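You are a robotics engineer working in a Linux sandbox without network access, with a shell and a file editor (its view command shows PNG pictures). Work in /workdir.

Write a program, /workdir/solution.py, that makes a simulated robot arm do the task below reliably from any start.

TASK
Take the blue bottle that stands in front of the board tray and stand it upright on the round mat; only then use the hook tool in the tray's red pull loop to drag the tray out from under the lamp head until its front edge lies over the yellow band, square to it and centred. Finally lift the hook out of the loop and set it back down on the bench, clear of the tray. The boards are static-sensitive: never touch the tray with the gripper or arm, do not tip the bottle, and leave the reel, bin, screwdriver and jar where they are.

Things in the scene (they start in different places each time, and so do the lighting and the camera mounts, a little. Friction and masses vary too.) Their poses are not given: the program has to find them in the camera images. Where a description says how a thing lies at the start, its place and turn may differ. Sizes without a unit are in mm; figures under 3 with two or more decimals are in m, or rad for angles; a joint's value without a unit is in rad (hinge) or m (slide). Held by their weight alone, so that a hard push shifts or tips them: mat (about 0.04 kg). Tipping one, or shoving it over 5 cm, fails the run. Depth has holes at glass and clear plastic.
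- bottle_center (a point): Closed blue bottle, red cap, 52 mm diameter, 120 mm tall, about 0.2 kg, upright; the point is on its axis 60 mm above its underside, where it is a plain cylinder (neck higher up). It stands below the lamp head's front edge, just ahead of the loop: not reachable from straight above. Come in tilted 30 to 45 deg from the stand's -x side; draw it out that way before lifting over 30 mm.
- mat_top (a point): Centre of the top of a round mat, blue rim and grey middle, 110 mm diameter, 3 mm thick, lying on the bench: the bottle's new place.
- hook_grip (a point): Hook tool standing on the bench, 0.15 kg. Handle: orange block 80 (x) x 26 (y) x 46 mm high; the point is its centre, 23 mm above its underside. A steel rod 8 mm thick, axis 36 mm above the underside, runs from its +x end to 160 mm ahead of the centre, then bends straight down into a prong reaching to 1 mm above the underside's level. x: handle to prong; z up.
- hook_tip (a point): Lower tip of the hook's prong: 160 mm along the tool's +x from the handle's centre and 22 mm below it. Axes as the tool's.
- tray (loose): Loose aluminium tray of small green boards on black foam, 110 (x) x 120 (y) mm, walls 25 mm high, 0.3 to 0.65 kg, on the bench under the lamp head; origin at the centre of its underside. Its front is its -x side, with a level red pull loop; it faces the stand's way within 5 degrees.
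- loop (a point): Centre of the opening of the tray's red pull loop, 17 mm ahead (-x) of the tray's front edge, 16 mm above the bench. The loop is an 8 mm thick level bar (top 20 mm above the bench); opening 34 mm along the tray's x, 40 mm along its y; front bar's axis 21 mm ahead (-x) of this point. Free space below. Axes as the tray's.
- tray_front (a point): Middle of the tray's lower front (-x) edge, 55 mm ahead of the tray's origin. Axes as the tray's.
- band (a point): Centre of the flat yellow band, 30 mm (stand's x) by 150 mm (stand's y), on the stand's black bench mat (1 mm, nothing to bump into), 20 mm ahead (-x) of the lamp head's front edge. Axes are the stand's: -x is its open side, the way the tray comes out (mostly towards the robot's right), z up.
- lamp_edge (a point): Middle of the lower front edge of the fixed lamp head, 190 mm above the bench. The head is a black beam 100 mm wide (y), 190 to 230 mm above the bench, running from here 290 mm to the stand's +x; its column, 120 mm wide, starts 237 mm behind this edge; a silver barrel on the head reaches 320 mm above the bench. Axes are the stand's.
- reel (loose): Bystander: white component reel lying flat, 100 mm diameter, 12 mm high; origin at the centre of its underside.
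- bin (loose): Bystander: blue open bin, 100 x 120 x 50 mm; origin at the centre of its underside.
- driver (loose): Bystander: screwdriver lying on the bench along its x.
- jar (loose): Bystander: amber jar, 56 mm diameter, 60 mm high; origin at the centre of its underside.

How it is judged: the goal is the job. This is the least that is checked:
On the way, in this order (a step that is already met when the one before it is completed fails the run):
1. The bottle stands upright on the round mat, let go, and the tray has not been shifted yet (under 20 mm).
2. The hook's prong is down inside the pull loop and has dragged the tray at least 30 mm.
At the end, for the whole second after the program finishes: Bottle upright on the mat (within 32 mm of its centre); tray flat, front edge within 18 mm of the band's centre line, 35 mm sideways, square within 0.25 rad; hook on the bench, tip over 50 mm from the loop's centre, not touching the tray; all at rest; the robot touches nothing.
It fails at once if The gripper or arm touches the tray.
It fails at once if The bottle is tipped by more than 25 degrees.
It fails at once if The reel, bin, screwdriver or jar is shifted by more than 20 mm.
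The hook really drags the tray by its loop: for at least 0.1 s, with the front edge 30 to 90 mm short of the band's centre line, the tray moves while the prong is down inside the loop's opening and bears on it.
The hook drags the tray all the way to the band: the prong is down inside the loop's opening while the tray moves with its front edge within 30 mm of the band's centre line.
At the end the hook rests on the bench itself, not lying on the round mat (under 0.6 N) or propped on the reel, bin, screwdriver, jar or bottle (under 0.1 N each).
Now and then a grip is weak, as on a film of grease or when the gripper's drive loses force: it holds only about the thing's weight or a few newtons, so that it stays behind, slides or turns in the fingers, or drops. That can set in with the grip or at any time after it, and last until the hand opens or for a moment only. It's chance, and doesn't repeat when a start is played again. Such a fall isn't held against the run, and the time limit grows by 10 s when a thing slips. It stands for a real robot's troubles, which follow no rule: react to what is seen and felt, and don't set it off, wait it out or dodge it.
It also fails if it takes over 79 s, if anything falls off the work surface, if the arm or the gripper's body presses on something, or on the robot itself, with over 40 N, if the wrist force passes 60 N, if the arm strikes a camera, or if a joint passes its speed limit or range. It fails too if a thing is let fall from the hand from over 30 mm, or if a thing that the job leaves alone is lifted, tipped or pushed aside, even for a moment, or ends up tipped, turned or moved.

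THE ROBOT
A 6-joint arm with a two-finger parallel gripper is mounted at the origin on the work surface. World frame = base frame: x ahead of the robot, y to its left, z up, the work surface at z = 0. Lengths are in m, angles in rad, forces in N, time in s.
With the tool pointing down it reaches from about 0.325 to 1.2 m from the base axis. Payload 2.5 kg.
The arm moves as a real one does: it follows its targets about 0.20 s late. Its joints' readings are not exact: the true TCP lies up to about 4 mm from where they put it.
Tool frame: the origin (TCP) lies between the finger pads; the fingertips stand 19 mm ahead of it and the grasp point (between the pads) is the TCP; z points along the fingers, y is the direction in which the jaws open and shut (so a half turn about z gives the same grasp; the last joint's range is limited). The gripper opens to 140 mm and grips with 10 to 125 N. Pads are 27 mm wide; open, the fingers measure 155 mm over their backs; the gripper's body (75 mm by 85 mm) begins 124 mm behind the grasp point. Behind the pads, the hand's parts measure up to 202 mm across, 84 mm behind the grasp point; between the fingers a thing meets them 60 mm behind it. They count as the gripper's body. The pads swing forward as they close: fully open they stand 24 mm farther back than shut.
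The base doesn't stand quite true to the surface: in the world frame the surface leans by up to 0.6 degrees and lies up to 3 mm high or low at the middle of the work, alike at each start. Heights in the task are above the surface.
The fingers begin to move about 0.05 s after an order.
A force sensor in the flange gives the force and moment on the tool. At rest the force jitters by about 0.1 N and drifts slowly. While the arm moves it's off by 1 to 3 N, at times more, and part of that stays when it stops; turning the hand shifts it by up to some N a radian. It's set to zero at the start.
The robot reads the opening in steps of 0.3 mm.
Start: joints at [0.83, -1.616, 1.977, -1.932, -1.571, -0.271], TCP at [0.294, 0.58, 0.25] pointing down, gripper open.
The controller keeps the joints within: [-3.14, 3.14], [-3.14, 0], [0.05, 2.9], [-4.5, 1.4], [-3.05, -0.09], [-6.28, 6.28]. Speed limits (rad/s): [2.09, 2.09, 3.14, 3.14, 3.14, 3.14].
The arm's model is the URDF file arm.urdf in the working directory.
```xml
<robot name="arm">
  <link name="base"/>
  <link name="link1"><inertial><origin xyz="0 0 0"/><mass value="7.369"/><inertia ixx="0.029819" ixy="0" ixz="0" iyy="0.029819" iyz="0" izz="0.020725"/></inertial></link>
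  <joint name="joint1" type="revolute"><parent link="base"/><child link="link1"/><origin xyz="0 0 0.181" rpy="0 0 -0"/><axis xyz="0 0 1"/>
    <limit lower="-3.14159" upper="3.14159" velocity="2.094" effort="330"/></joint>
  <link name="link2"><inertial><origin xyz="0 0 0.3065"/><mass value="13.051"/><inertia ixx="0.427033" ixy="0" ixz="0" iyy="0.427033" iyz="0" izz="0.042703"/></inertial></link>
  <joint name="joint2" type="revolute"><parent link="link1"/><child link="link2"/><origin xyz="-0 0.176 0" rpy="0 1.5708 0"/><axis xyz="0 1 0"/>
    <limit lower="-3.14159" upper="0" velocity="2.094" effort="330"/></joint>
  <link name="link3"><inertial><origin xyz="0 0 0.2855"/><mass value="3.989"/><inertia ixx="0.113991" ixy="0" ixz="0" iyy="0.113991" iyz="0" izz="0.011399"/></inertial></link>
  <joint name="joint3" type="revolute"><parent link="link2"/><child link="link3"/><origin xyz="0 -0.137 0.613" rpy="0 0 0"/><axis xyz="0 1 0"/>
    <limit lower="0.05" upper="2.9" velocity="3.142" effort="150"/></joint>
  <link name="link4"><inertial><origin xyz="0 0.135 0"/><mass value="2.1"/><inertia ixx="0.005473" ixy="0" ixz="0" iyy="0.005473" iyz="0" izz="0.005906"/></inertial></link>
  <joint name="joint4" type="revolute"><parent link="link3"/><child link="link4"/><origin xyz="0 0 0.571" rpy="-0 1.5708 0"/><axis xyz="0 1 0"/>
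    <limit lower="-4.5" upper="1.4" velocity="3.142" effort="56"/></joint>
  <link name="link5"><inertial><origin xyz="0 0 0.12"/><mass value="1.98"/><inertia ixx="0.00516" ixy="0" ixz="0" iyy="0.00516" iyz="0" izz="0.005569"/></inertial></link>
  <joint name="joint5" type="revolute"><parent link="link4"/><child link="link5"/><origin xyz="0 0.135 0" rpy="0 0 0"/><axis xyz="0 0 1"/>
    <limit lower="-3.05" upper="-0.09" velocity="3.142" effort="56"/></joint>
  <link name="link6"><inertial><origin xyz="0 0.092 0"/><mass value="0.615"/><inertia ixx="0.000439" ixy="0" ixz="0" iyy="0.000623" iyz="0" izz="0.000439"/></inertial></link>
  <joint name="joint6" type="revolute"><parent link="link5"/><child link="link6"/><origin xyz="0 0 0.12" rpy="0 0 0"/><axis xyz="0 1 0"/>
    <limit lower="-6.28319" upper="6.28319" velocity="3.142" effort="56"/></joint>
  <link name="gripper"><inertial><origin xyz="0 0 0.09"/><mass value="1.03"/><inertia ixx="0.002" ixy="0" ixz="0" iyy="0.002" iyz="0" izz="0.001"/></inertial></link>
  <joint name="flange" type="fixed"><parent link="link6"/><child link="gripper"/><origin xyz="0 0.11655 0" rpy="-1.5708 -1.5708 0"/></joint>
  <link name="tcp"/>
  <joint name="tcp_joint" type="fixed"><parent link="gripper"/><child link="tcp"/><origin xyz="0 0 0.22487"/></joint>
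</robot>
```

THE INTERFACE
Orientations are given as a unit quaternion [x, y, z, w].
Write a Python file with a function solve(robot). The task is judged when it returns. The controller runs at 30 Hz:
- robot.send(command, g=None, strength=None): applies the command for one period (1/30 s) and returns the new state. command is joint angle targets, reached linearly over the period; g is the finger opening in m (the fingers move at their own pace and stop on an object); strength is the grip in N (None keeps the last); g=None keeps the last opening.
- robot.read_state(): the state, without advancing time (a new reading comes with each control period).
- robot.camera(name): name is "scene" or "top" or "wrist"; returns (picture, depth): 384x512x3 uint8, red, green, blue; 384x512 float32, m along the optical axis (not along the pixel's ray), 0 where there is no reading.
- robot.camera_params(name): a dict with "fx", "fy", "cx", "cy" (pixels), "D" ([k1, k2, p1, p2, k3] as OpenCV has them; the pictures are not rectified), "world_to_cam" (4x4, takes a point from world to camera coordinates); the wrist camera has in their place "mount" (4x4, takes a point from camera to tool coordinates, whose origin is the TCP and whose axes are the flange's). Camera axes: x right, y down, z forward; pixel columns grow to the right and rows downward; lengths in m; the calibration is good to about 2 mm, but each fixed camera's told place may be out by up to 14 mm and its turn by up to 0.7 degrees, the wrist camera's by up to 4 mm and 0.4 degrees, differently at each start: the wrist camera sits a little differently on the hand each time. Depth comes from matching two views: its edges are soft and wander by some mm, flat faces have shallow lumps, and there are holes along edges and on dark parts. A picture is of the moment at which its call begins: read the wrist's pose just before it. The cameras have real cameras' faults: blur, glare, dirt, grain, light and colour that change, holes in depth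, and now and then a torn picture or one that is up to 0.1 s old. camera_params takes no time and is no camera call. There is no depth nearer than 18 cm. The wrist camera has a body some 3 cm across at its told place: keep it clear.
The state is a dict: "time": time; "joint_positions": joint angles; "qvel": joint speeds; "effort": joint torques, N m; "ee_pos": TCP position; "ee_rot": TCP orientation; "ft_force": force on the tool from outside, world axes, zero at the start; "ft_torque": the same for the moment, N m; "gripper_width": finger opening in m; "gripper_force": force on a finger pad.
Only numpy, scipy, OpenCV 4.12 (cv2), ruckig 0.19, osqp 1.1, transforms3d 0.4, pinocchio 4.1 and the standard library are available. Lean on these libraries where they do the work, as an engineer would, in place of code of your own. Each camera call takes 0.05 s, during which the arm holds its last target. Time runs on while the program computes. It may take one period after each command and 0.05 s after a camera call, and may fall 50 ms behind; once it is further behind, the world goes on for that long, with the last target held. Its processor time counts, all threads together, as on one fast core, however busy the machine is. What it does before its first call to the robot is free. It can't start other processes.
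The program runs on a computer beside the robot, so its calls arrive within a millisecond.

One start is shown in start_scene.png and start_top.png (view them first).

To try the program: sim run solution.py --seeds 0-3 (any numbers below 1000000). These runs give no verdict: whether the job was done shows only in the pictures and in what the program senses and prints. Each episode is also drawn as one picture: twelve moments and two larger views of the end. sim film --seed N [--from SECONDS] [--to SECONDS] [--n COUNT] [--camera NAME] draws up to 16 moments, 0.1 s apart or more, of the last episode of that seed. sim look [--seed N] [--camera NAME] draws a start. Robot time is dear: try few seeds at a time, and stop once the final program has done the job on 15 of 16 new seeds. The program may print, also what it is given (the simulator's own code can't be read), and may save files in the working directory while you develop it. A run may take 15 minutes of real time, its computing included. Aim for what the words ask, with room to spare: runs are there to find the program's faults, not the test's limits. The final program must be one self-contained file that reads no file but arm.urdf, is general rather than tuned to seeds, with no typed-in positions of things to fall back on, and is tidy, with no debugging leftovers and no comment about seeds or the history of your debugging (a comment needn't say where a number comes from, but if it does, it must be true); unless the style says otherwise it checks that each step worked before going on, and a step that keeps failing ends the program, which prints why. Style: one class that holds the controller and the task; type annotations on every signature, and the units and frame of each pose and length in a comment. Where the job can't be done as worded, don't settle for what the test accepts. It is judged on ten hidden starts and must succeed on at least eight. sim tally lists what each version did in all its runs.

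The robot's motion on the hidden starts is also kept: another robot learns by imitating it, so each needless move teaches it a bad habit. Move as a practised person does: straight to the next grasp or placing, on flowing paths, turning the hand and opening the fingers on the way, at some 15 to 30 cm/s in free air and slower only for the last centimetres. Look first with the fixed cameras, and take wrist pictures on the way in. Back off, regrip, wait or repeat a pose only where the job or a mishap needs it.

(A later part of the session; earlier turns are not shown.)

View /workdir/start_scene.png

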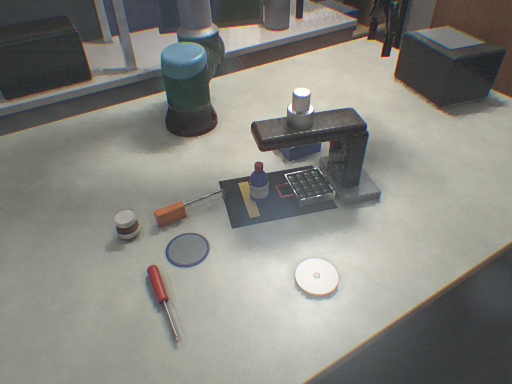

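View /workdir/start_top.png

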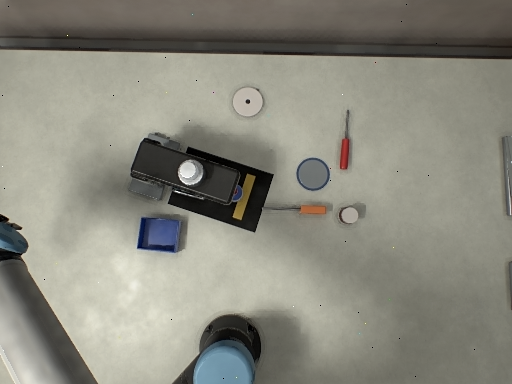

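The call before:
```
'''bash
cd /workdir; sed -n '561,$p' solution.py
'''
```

```text
        self.stand = np.r_[np.mean([stand[:2] for _, stand in stands], 0), stands[0][1][2]]
        for view, stand in stands:
            offset = self.stand[:2] - stand[:2]
            view.camera["offset"] += offset
            view.frame[:2, 3] += offset
            view.points[..., :2] += offset

        self.mat = first_seen("mat", map(self.find_mat, (top, scene)))
        self.hook = first_seen("hook", map(self.find_hook, (top, scene)))
        self.bottle = first_seen(
            "bottle", (self.find_bottle(view, self.stand, 0.1) for view in (scene, top)))
        self.bystanders = self.find_bystanders(top)
        loop = self.find_loop(scene)
        # An unseen loop is looked for behind the bottle; it is never entered without a sighting.
        behind = self.bottle + [*to_bench(self.stand * [0, 0, 1], [0.075, 0]), self.stand[2]]
        self.loop, self.loop_sightings = (behind, []) if loop is None else (loop, [loop])

    def move_map(self, offset: Array) -> None:
        """Shift all that the fixed cameras found, and their places, by an offset (m, bench xy)."""
        offsets = [self.cameras[name]["offset"] for name in ("top", "scene")]
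        for thing in [self.stand, self.mat, self.hook, self.loop] + self.bystanders + offsets:
            thing[:2] += offset

    def search(self, name: str, find: Callable[[View], Array | None]) -> Array:
        """A thing's place from the first camera that shows it, the arm being at rest."""
        return first_seen(name, (find(self.look(camera)) for camera in ("wrist", "scene", "top")))

    # ---------------------------------------------------------------- arm

    def pose_of(self, tool: Array, floor: float) -> Array:
        """The pose of a tool_frame over a bench top at floor (m, levelled base frame)."""
        yaw = self.nearest_yaw(np.arctan2(tool[0, 1], -tool[1, 1]))
        return np.r_[tool[:3, 3] - [0, 0, floor], yaw, np.arcsin(tool[2, 0])]

    def measured_pose(self) -> Array:
        """The pose as the joints read now."""
        return self.pose_of(self.tool_frame(), self.floor)

    def nearest_yaw(self, yaw: float) -> float:
        """The same heading, within a half turn of the hand's."""
        return self.pose[3] + wrap(yaw - self.pose[3])

    def inverse(self, pose: Array, joints: Array) -> Array:
        """The joint angles for a pose, starting from nearby ones."""
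        goal = pin.SE3(self.level.T @ tool_axes(pose),
                       self.level.T @ (pose[:3] + [0, 0, self.floor]))
        for _ in range(30):
            jacobian = pin.computeFrameJacobian(self.model, self.data, joints, self.tcp, pin.LOCAL)
            pin.framesForwardKinematics(self.model, self.data, joints)
            error = pin.log6(self.data.oMf[self.tcp].actInv(goal)).vector
            if error @ error < 1e-10:
                break
            step = np.linalg.solve(jacobian, error)
            joints = joints + step / max(1.0, abs(step).max() / 0.4)
        return joints

    def reachable(self, poses: Array) -> bool:
        """Whether the arm can pass through poses well within its range, not folded on itself."""
        lower, upper = self.model.lowerPositionLimit + 0.1, self.model.upperPositionLimit - 0.1
        joints = self.joints
        for pose in poses:
            joints = self.inverse(pose, joints)
            if (joints < lower).any() or (joints > upper).any():
                return False
        return True

    def command(self, pose: Array) -> None:
        """Send a pose and the finger order for one period."""
        step = self.inverse(pose, self.joints) - self.joints
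        excess = (abs(step) / (0.9 * PERIOD * self.model.velocityLimit)).max()
        self.pose, self.joints = pose, self.joints + step / max(1.0, excess)
        self.state = self.robot.send(self.joints, self.opening, self.strength)

    def settle(self) -> None:
        """Hold the target until the lagging arm has all but reached it."""
        for _ in range(12):
            if np.linalg.norm((self.measured_pose() - self.pose)[:3]) < 0.002:
                break
            self.command(self.pose)

    def brake(self) -> None:
        """Stop short of the last target, which runs ahead of the lagging arm."""
        self.command(0.7 * self.measured_pose() + 0.3 * self.pose)
        for _ in range(5):
            self.command(self.pose)
        self.settle()

    @staticmethod
    def timing(path: Array) -> Array:
        """The time (s) of each row of a path, under its speed limits and the acceleration limit."""
        steps = np.diff(path[:, :5], axis=0) * POSE_SCALE
        lengths = np.linalg.norm(steps, axis=1) + 1e-9
        bends = np.linalg.norm(np.diff(steps / lengths[:, None], axis=0), axis=1) / lengths[1:]
        squared = np.r_[0, np.minimum(path[1:-1, 5] ** 2, ACCELERATION / (bends + 1e-6)), 0]
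        gain = 2 * ACCELERATION * np.r_[0, np.cumsum(lengths)]
        squared = np.minimum.accumulate(squared - gain) + gain
        squared = np.minimum.accumulate((squared + gain)[::-1])[::-1] - gain
        speeds = np.sqrt(np.maximum(squared, 1e-12))
        return np.r_[0, np.cumsum(2 * lengths / (speeds[1:] + speeds[:-1]))]

    def follow(self, waypoints: Sequence[Array], watch: Callable[[View], None] | None = None,
               last: float = np.inf, landing: float = 0.0) -> None:
        """Move along waypoints in one flowing motion.

        Over the last stretch (m), watch is handed wrist views, and may set self.shift to correct
        the rest of the path; a watched motion also fails if the grip on a load gives way.
        Within landing (m) of the end, the motion ends early if the load is felt to land.
        """
        path = rounded(waypoints, 0.001)
        lengths, times = arc_length(path), self.timing(path)
        clock = np.arange(-2 * PERIOD, times[-1] + 3 * PERIOD, PERIOD)
        poses = uniform_filter1d(interpolate(clock, times, path[:, :5]), 5, axis=0, mode="nearest")
        self.shift, shift = np.zeros(5), np.zeros(5)
        forces, pad_forces = [self.state["ft_force"]], [self.strength]
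        force_limit = max(FORCE_LIMIT, np.linalg.norm(forces[0]) + 10)
        now, next_look = clock[0], 0.25
        while now < clock[-1]:
            left = lengths[-1] - np.interp(now, times, lengths)
            looking = watch is not None and now >= next_look and 0.02 < left < last
            # The target leads before a picture and catches up after it, so the arm flows on.
            now += PERIOD + looking * CAMERA_TIME / 2
            ease = PERIOD / np.clip((clock[-1] - now) / 3, PERIOD, 0.2)
            shift = shift + ease * (self.shift - shift)
            self.floor += ease * (np.median(self.floors[-3:]) - self.floor)
            self.command(interpolate(now, clock, poses) + shift)

            forces.append(self.state["ft_force"])
            pad_forces.append(self.state["gripper_force"])
            if left < landing and forces[-1][2] - np.median(forces[-9:], 0)[2] > LANDING_FORCE:
                self.pose = self.measured_pose() + [0, 0, 0.001, 0, 0]
                return
            if np.linalg.norm(forces[-1]) > force_limit:
                give = 0.005 * forces[-1] / np.linalg.norm(forces[-1])
                self.command(self.measured_pose() + [*give, 0, 0])
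                raise RuntimeError("the hand met something")
            if watch is not None and self.held_width is not None:
                if self.state["gripper_width"] < self.held_width - 0.004:
                    raise RuntimeError("the load slipped from the fingers")
                if max(pad_forces[-2:]) < self.strength / 2:
                    raise RuntimeError("the grip lost its force")
            if looking:
                watch(self.look("wrist"))
                now += CAMERA_TIME / 2
                next_look = now + LOOK_GAP

    def grip(self, width: float, strength: float) -> None:
        """Close on a thing of a known width (m) with a strength (N), and check that it is held."""
        self.settle()
        self.opening, self.strength = 0.0, strength
        pose = self.pose + [0, 0, 0.001, 0, 0]  # gives way to the pads' forward swing
        widths = []
        while len(widths) < 6 or (np.ptp(widths[-3:]) > 0.0005 and len(widths) < 60):
            self.command(pose)
            widths.append(self.state["gripper_width"])
        if abs(widths[-1] - width) > 0.006:
            raise RuntimeError(f"the fingers closed to {widths[-1]:.3f} m, not {width:.3f} m")
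        self.held_width = widths[-1]

    def release(self, opening: float) -> None:
        """Open the fingers to an opening (m), holding still until they are nearly there."""
        self.opening, self.held_width = opening, None
        for _ in range(45):
            self.command(self.pose)
            if self.state["gripper_width"] > opening - 0.008:
                return
        raise RuntimeError("the fingers do not open")

    def back_off(self, opening: float, height: float, along_fingers: bool = False) -> None:
        """Open the fingers (m) and raise the TCP to a height (m), straight up or along them."""
        self.release(opening)
        rise = height - self.pose[2]
        if rise > 0.005:
            back, up = (rise / np.cos(self.pose[4]), 0) if along_fingers else (0, rise)
            self.follow([waypoint(self.pose, NEAR), waypoint(self.pose, FAST, back, up)])
        self.settle()

    def still_holding(self) -> bool:
        """Whether the thing last gripped is still between the fingers."""
        return self.held_width is not None and self.state["gripper_width"] > 0.015

    # ---------------------------------------------------------------- routes

    @staticmethod
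    def hand_spheres(opening: float) -> Array:
        """Spheres (tool frame) that cover the hand, wrist and camera at an opening (m)."""
        finger = [(opening / 2 + 0.001, z, 0.013) for z in (0.006, -0.016, -0.038)]
        finger += [(opening / 2 + 0.016, -0.068, 0.018), (opening / 4 + 0.035, -0.10, 0.02),
                   (0.046, -0.135, 0.02)]
        return np.array([(0, side * y, z, r) for y, z, r in finger for side in (1, -1)]
                        + [(0, 0, -0.155, 0.046), (0, 0, -0.21, 0.046), (0, 0, -0.27, 0.05),
                           (0, 0, -0.34, 0.07), (0.077, 0.01, -0.205, 0.022)])

    def loaded_spheres(self, spheres: Array, grip: Any, tilt: float, width: float) -> Array:
        """Spheres (tool frame) of the hand and a thing held at grip (m, the thing's frame)."""
        centres = (spheres[:, :3] - grip) @ tool_axes(np.array([0, 0, 0, 0, tilt]))
        return np.vstack([self.hand_spheres(width), np.c_[centres, spheres[:, 3]]])

    @staticmethod
    def crowding(poses: Array, spheres: Array, solids: Sequence[Array]) -> float:
        """The detour (m) it is worth to spare spheres (tool frame) their nearness to solids."""
        centres = spheres[:, :3] @ tool_axes(poses).transpose(0, 2, 1) + poses[:, None, :3]
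        gaps = distances(centres.reshape(-1, 3).astype(np.float32), np.array(solids, np.float32))
        gaps = (gaps.reshape(len(poses), len(spheres), -1) - spheres[:, 3:]).min(1)
        return 0.4 * float(np.sum(np.maximum(1 - gaps / MARGIN, 0) ** 4))

    def choose(self, routes: Iterable[list[Array]], spheres: Array, solids: Sequence[Array],
               free: float = 0.0) -> list[Array]:
        """The reachable route that is best in length and, past a free start (m), in clearance."""
        best, least = None, np.inf
        routes = list(routes)
        lengths = [arc_length(np.array(route))[-1] for route in routes]
        for i in np.argsort(lengths):
            if lengths[i] >= least:
                break
            path = rounded(routes[i], 0.015)
            cost = lengths[i] + self.crowding(path[round(free / 0.015):], spheres, solids)
            if cost < least and self.reachable(np.vstack([path[3::3], path[-1:]])):
                best, least = routes[i], cost
        if least > BLOCKED:
            raise RuntimeError("there is no clear way")
        return best

    @staticmethod
    def detours(heads: Sequence[list[Array]], tails: Sequence[list[Array]],
                rises: Sequence[float]) -> Iterator[list[Array]]:
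        """Routes from each head to each tail: straight, or bowed sideways and up (m) between."""
        for head, tail, bow, rise in product(heads, tails, rings((0.05, 0.11), 6), rises):
            middle = (head[-1] + tail[0])[:5] / 2 + [*bow, rise, 0, 0]
            yield head + [waypoint(middle, FAST)] + tail

    # ---------------------------------------------------------------- bottle

    def bottle_spheres(self) -> Array:
        """Spheres (tool frame) of the hand holding the bottle."""
        return self.loaded_spheres(BOTTLE_SPHERES, [0, 0, BOTTLE_GRIP_HEIGHT], BOTTLE_TILT,
                                   2 * BOTTLE_RADIUS)

    def bottle_on_mat(self) -> bool:
        """Whether the bottle was last seen standing well within the mat."""
        return bool(np.linalg.norm((self.bottle - self.mat)[:2]) < 0.021)

    def bottle_spot(self) -> Array:
        """The mat's centre (m, bench xy), or beside it if the hand needs the room at the hook."""
        grasp = self.hook_grasp(HOOK_TILTS[0])
        poses = np.linspace(grasp, grasp + [0, 0, 0.06, 0, 0], 5)
        hand = self.hand_spheres(HOOK_OPENING)
        spots = self.mat[:2] + rings((0.007, 0.014), 8)
        costs = [20 * np.linalg.norm(spot - self.mat[:2])
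                 + self.crowding(poses, hand, self.bottle_solids(spot)) for spot in spots]
        return spots[np.argmin(costs)]

    def bottle_slide(self, view: View) -> float:
        """How far (m) the bottle's shoulder has moved in a wrist view since it was gripped."""
        body = self.region(self.gripped, (0.04, 0.1), self.gripped.hand, BOTTLE_RADIUS)
        body = (cv2.erode(body.astype(np.uint8), np.ones((5, 15))) > 0) & view.valid
        return float(np.median(abs(view.depth - self.gripped.depth)[body])) if body.any() else 0.0

    def take_bottle(self) -> None:
        """Come in tilted from the stand's open side and grip the bottle."""
        yaw = self.nearest_yaw(self.stand[2])
        goal = np.r_[self.bottle[:2], BOTTLE_GRIP_HEIGHT, yaw, BOTTLE_TILT]
        from_afar = np.linalg.norm((goal - self.pose) * POSE_SCALE) > 0.35
        sightings = []

        def watch(view: View) -> None:
            bottle = self.find_bottle(view, goal, 0.05)
            if bottle is not None:
                sightings.append(bottle)
                self.shift[:2] = np.median(sightings, 0)[:2] - goal[:2]

        tail = [waypoint(goal, FAST, back=0.19), waypoint(goal, NEAR, back=0.09),
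                waypoint(goal, NEAR, back=0.03), waypoint(goal, SLOW)]
        routes = self.detours([[waypoint(self.pose, FAST)]], [tail if from_afar else tail[1:]],
                              (0, 0.05, 0.11))
        self.opening = BOTTLE_OPENING
        solids = self.stand_solids() + self.hook_solids()
        self.follow(self.choose(routes, self.hand_spheres(self.opening), solids), watch, last=0.12)
< truncated lines 278-301 >
...(out, FAST, up=BOTTLE_LIFT)] for out in exits]
        if to_local(self.stand, start[:2])[0] < -0.015:
            heads = [lifted]  # already out from under the lamp head
        heads += [head + [waypoint(head[-1], FAST, back=0.01, up=0.038)] for head in heads]
        goal = np.r_[self.bottle_spot(), self.gripped.hand[2] + MAT_HEIGHT, start[3:]]
        tails = [descent(goal, height) for height in (BOTTLE_LIFT, 0.06)]
        solids = self.stand_solids() + self.hook_solids()
        route = self.choose(self.detours(heads, tails, (0, 0.03)), self.bottle_spheres(), solids)
        self.follow([waypoint(point, min(point[5], CARRY)) for point in route], watch, landing=0.005)
        self.release(BOTTLE_OPENING)

    def move_bottle(self) -> None:
        """Step: get the bottle onto the mat."""
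        if self.bottle_on_mat():
            return
        self.take_bottle()
        self.place_bottle()
        view = self.look("wrist")
        self.track_mat(view)
        self.track_stand(view)
        self.bottle = first_seen("upright bottle", [self.fit_bottle(view, self.pose[:2])])
        if not self.bottle_on_mat():
            raise RuntimeError("the bottle does not stand on the mat")

    def recover_bottle(self) -> None:
        """Stand the bottle on the nearest free spot, let go, and find it again."""
        self.brake()
        if self.still_holding():
            level = self.gripped.hand[2]
            height = self.pose[2] - level
            if height - self.bottle_slide(self.look("wrist")) > 0.006:
                spots = self.pose[:2] + rings((0.03, 0.06), 8)
                from_rim = abs(np.linalg.norm(spots - self.mat[:2], axis=1) - MAT_RADIUS)
                routes = [[waypoint(self.pose, SLOW)]
                          + descent(np.r_[xy, level, self.pose[3:]], height, by_feel=True)
                          for xy in spots[from_rim > BOTTLE_RADIUS]]
                solids = self.stand_solids() + self.hook_solids()
                self.follow(self.choose(routes, self.bottle_spheres(), solids), landing=height)
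        self.back_off(BOTTLE_OPENING, 0.13, along_fingers=True)
        self.mat_sightings.clear()
        self.track_mat(self.look("wrist"))
        self.bottle = self.search("upright bottle",
                                  partial(self.find_bottle, around=self.pose, radius=0.3))

    # ---------------------------------------------------------------- hook and tray

    def hook_spheres(self, opening: float) -> Array:
        """Spheres (tool frame) of the hook and the hand around it at an opening (m)."""
        return self.loaded_spheres(HOOK_SPHERES, self.hook_hold[:3], self.hook_hold[3], opening)

    def hook_grasp(self, tilt: float) -> Array:
        """The pose that grips the hook where it stands."""
        return np.r_[to_bench(self.hook, HOOK_GRIP), self.nearest_yaw(self.hook[2]), tilt]

    def hook_pose(self, prong: Array, yaw: float) -> Array:
        """The pose that stands the held hook at a yaw with its prong at a point (m, bench xy)."""
        grip = to_bench(np.r_[prong[:2], yaw], self.hook_hold[:3] - [HOOK_REACH, 0, 0])
        return np.r_[grip, yaw, self.hook_hold[3]]

    def prong(self) -> Array:
        """Where the last target puts the held hook's prong (m, bench xy)."""
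        return to_bench(self.pose[[0, 1, 3]], [HOOK_REACH, 0] - self.hook_hold[:2])

    def prong_in_loop(self) -> bool:
        """Whether the held hook's prong is within the loop's opening, seen from above."""
        return bool((abs(to_local(self.loop, self.prong())) < 0.021).all())

    def tray_on_band(self) -> bool:
        """Whether the tray was last seen with its front edge over the band, square and centred."""
        front = to_local(self.stand, to_bench(self.loop, [LOOP_TO_FRONT, 0]))
        return bool((abs(front) < [0.010, 0.022]).all() and abs(self.loop[2] - self.stand[2]) < 0.2)

    def hook_parked(self) -> bool:
        """Whether the hook was last seen standing on the bare bench, clear of the loop."""
        spheres = to_bench(self.hook, HOOK_SPHERES)
        gaps = distances(spheres, np.array(self.stand_solids() + self.mat_solids())) - spheres[:, 3:]
        from_loop = np.linalg.norm(spheres[:, :2] - self.loop[:2], axis=1)
        return bool(gaps.min() > 0.002 and from_loop.min() > 0.062)

    def check_hook_hold(self, view: View) -> None:
        """Fail if a wrist view, and a second one, show that the hook has moved in the fingers."""
        def shifted(shot: View) -> bool:
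            hold = self.find_hook_hold(shot)
            return hold is None or (abs(hold - self.hook_hold) > [0.005, 0.008, 0.004, 0.04]).any()

        if shifted(view) and shifted(self.look("wrist")):
            raise RuntimeError("the hook moved in the fingers")

    def best_hook_grasp(self) -> Array:
        """The grasp that leans back from the prong as far as reach and room allow.

        Leaning keeps the hand clear of the lamp head at the loop, and the prong in view.
        """
        hand, solids = self.hand_spheres(HOOK_OPENING), self.stand_solids() + self.mat_solids()
        grasps = [self.hook_grasp(tilt) for tilt in HOOK_TILTS]
        costs = [self.crowding(np.linspace(grasp, grasp + [0, 0, 0.045, 0, 0], 4), hand, solids)
                 - grasp[4] for grasp in grasps]
        for i in np.argsort(costs):
            if self.reachable(np.linspace(self.pose, grasps[i], 5)):
                return grasps[i]
        raise RuntimeError("the hook is out of reach")

    def take_hook(self) -> None:
        """Leave the bottle, grip the hook's handle, and measure how it sits in the hand."""
        goal = self.best_hook_grasp()
        sightings = []

        def watch(view: View) -> None:
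            self.opening = HOOK_OPENING
            hook = self.find_hook(view) if view.hand[2] < 0.15 else None
            if hook is not None and abs(wrap(hook[2] - goal[3])) < 0.3:
                sightings.append(np.r_[hook[:2], self.nearest_yaw(hook[2])])
                self.hook = np.median(sightings[-3:], 0)
                self.shift = self.hook_grasp(goal[4]) - goal

        heads = [[waypoint(self.pose, NEAR)]]
        tails = [[waypoint(goal, NEAR, up=0.07), waypoint(goal, NEAR, up=0.05), waypoint(goal, SLOW)]]
        if np.linalg.norm(self.pose[:2] - self.bottle[:2]) < BOTTLE_RADIUS:
            heads = [heads[0] + [waypoint(self.pose, FAST, back=back)] for back in (0.09, 0.13)]
        if np.linalg.norm((goal - self.pose) * POSE_SCALE) > 0.1:
            tails = [[waypoint(goal + [*xy, 0, 0, 0], FAST, up=0.125),
                      waypoint(goal + [*(0.6 * xy), 0, 0, 0], NEAR, up=0.08)] + tails[0][1:]
                     for xy in rings((0.05,), 4)]
        hand = self.hand_spheres((self.opening + HOOK_OPENING) / 2)
        solids = self.stand_solids() + self.mat_solids()
        route = self.choose(self.detours(heads, tails, (0, 0.05)), hand, solids, free=0.075)
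        self.follow(route, watch, last=0.125)
        self.grip(HANDLE_WIDTH, HOOK_STRENGTH)
        self.hook_hold = first_seen("hook in the hand",
                                    (self.find_hook_hold(self.look("wrist")) for _ in range(3)))

    def hitch(self) -> float:
        """Where on the front bar (m, loop's y) a straight pull to the band squares the tray."""
        x, y = to_local(self.stand, self.loop[:2])
        way = max(x + LOOP_TO_FRONT, 0.03)
        skew = (self.loop[2] - self.stand[2]) / np.expm1(way / TRAY_TRAIL)
        return float(np.clip(-TRAY_LEVER * (y / way + skew), -0.007, 0.007))

    def drag_end(self, hitch: float) -> Array:
        """Where the prong (m, bench xy) is when the tray, pulled at a hitch, lies on the band."""
        return to_bench(self.stand, [-LOOP_TO_FRONT - LOOP_SLACK, hitch])

    def drag_yaw(self) -> float:
        """The hook's yaw for the drag: along the stand, or swung aside to give the hand room."""
        swings = np.linspace(-0.6, 0.6, 9)
        spheres, solids = self.hook_spheres(HANDLE_WIDTH), self.stand_solids() + self.mat_solids()
        costs = []
        for swing in swings:
            ends = [self.hook_pose(xy, self.stand[2] + swing) for xy in (self.loop, self.drag_end(0))]
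            poses = np.linspace(*ends, 9) + [0, 0, HOOK_DRAG_LIFT, 0, 0]
            costs.append(0.1 * abs(swing) + self.crowding(poses, spheres, solids))
        return self.nearest_yaw(self.stand[2] + swings[np.argmin(costs)])

    def enter_loop(self) -> None:
        """Carry the hook in under the lamp head and lower its prong into the loop."""
        yaw, aim = self.drag_yaw(), to_bench(self.loop, [-0.002, self.hitch()])

        def watch(view: View) -> None:
            self.check_hook_hold(view)
            if abs(wrap(view.hand[3] - yaw)) < 0.15 and view.hand[2] < 0.12:
                self.track_stand(view)
                self.shift[:2] = to_bench(self.loop, [-0.002, self.hitch()]) - aim

        heads = [[waypoint(self.pose, SLOW), waypoint(self.pose, FAST, up=up)]
                 for up in (HOOK_LIFT, 0.08, 0.145)]
        tails = []
        for heading in (yaw, yaw - np.copysign(2 * np.pi, yaw - self.pose[3])):
            goal = self.hook_pose(aim, heading)
            before = self.hook_pose(to_bench(np.r_[aim, yaw], [-0.08, 0]), heading)
            tails += [[waypoint(before, CARRY, up=up), waypoint(goal, SLOW, up=HOOK_LIFT),
                       waypoint(goal, SLOW, up=HOOK_DRAG_LIFT)] for up in (HOOK_LIFT, 0.08)]
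        solids = self.stand_solids() + self.mat_solids()
        routes = self.detours(heads, tails, (0, 0.05))
        self.follow(self.choose(routes, self.hook_spheres(HANDLE_WIDTH), solids), watch)

    def pull_tray(self) -> None:
        """Step: drag the tray to the band with the hook's prong in its loop."""
        if self.tray_on_band():
            return
        if not self.loop_sightings:
            self.refind_loop()
        if not self.still_holding():
            self.take_hook()
        if not self.prong_in_loop():
            self.enter_loop()
        for _ in range(2):
            yaw, hitch = self.pose[3], to_local(self.loop, self.prong())[1]
            start, end = self.hook_pose(self.prong(), yaw), self.hook_pose(self.drag_end(hitch), yaw)
            self.follow([waypoint(self.pose, SLOW),
                         waypoint(0.9 * start + 0.1 * end, SLOW, up=HOOK_DRAG_LIFT),
                         waypoint(0.6 * start + 0.4 * end, DRAG, up=HOOK_DRAG_LIFT),
                         waypoint(end, DRAG, up=HOOK_DRAG_LIFT)], self.check_hook_hold)
            self.settle()
            self.refind_loop()
            if self.tray_on_band():
                return
            if not self.prong_in_loop():
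                break
        raise RuntimeError("the tray has not come to the band")

    def refind_loop(self) -> None:
        """Find the loop afresh, forgetting where it was."""
        self.loop = self.search("loop", self.find_loop)
        self.loop_sightings = [self.loop]

    def hook_set_down(self, prongs: Array, swings: Sequence[float],
                      by_feel: bool = False) -> list[Array]:
        """The best route to stand the hook down: prong at one of prongs (m, bench xy), swung."""
        head = [waypoint(self.pose, SLOW)]
        if self.pose[2] < self.hook_hold[2] + HOOK_LIFT - 0.005:
            free = (self.prong() + self.loop[:2]) / 2 if self.prong_in_loop() else self.prong()
            head.append(waypoint(self.hook_pose(free, self.pose[3]), NEAR, up=HOOK_LIFT + 0.003))
        routes = [head + descent(self.hook_pose(prong, self.pose[3] + swing), HOOK_LIFT, by_feel)
                  for prong, swing in product(prongs, swings)
                  if np.linalg.norm(prong - self.loop[:2]) > 0.075]
        solids = self.stand_solids() + self.mat_solids()
        return self.choose(routes, self.hook_spheres(HOOK_OPENING), solids)

    def park_hook(self) -> None:
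        """Step: lift the hook out of the loop and stand it on the bench, clear of everything."""
        if not self.still_holding():
            if self.hook_parked():
                return
            self.take_hook()
        ahead = [xy for xy in rings((0.085, 0.125), 16) if xy[0] < -0.065]
        route = self.hook_set_down(to_bench(self.loop, ahead), np.linspace(-1, 1, 9))
        self.follow(route, self.check_hook_hold, landing=0.005)
        self.back_off(HOOK_OPENING, 0.10)
        self.hook = self.search("standing hook", self.find_hook)
        if not self.hook_parked():
            raise RuntimeError("the hook does not stand clear")

    def move_tray(self) -> None:
        """Step: get the tray onto the band and the hook back onto the bench."""
        self.pull_tray()
        self.park_hook()

    def recover_hook(self) -> None:
        """Stand the hook on the nearest free spot, let go, and find it and the loop again."""
        self.brake()
        hold = self.find_hook_hold(self.look("wrist")) if self.still_holding() else None
        height = 0.0 if hold is None else self.pose[2] - hold[2]
        if height > 0.004:
            tilts = np.linspace(np.clip(hold[3], HOOK_TILTS[-1], BOTTLE_TILT), self.pose[4], 4)
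            levelling = (t for t in tilts if self.reachable(np.r_[self.pose[:4], t][None]))
            self.hook_hold = np.r_[hold[:3], next(levelling, self.pose[4])]
            if height < 0.015 or self.prong_in_loop():
                goal = self.hook_pose(self.prong(), self.pose[3])
                route = [waypoint(self.pose, SLOW)] + descent(goal, height, by_feel=True)[1:]
            else:
                spots = self.prong() + rings((0.03, 0.06, 0.1), 8)
                route = self.hook_set_down(spots, (0,), by_feel=True)
            self.follow(route, landing=HOOK_LIFT)
        self.back_off(HOOK_OPENING, 0.10)
        self.hook = self.search("standing hook", self.find_hook)
        self.refind_loop()

    # ---------------------------------------------------------------- the job

    def run(self) -> None:
        """Do the steps in order, recovering from mishaps; stop at a step that keeps failing."""
        steps = (("find the things", self.survey, None),
                 ("move the bottle", self.move_bottle, self.recover_bottle),
                 ("move the tray", self.move_tray, self.recover_hook))
        for name, step, recover in steps:
            for attempt in range(ATTEMPTS):
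                try:
                    if attempt and recover:
                        recover()
                    step()
                    break
                except RuntimeError as trouble:
                    print(f"Attempt {attempt + 1} to {name} failed: {trouble}.")
            else:
                print(f"Stopping: could not {name}.")
                return
        print("Done: bottle on the mat, tray on the band, hook on the bench.")


def solve(robot: Any) -> None:
    """Entry point."""
    TrayJob(robot).run()
```

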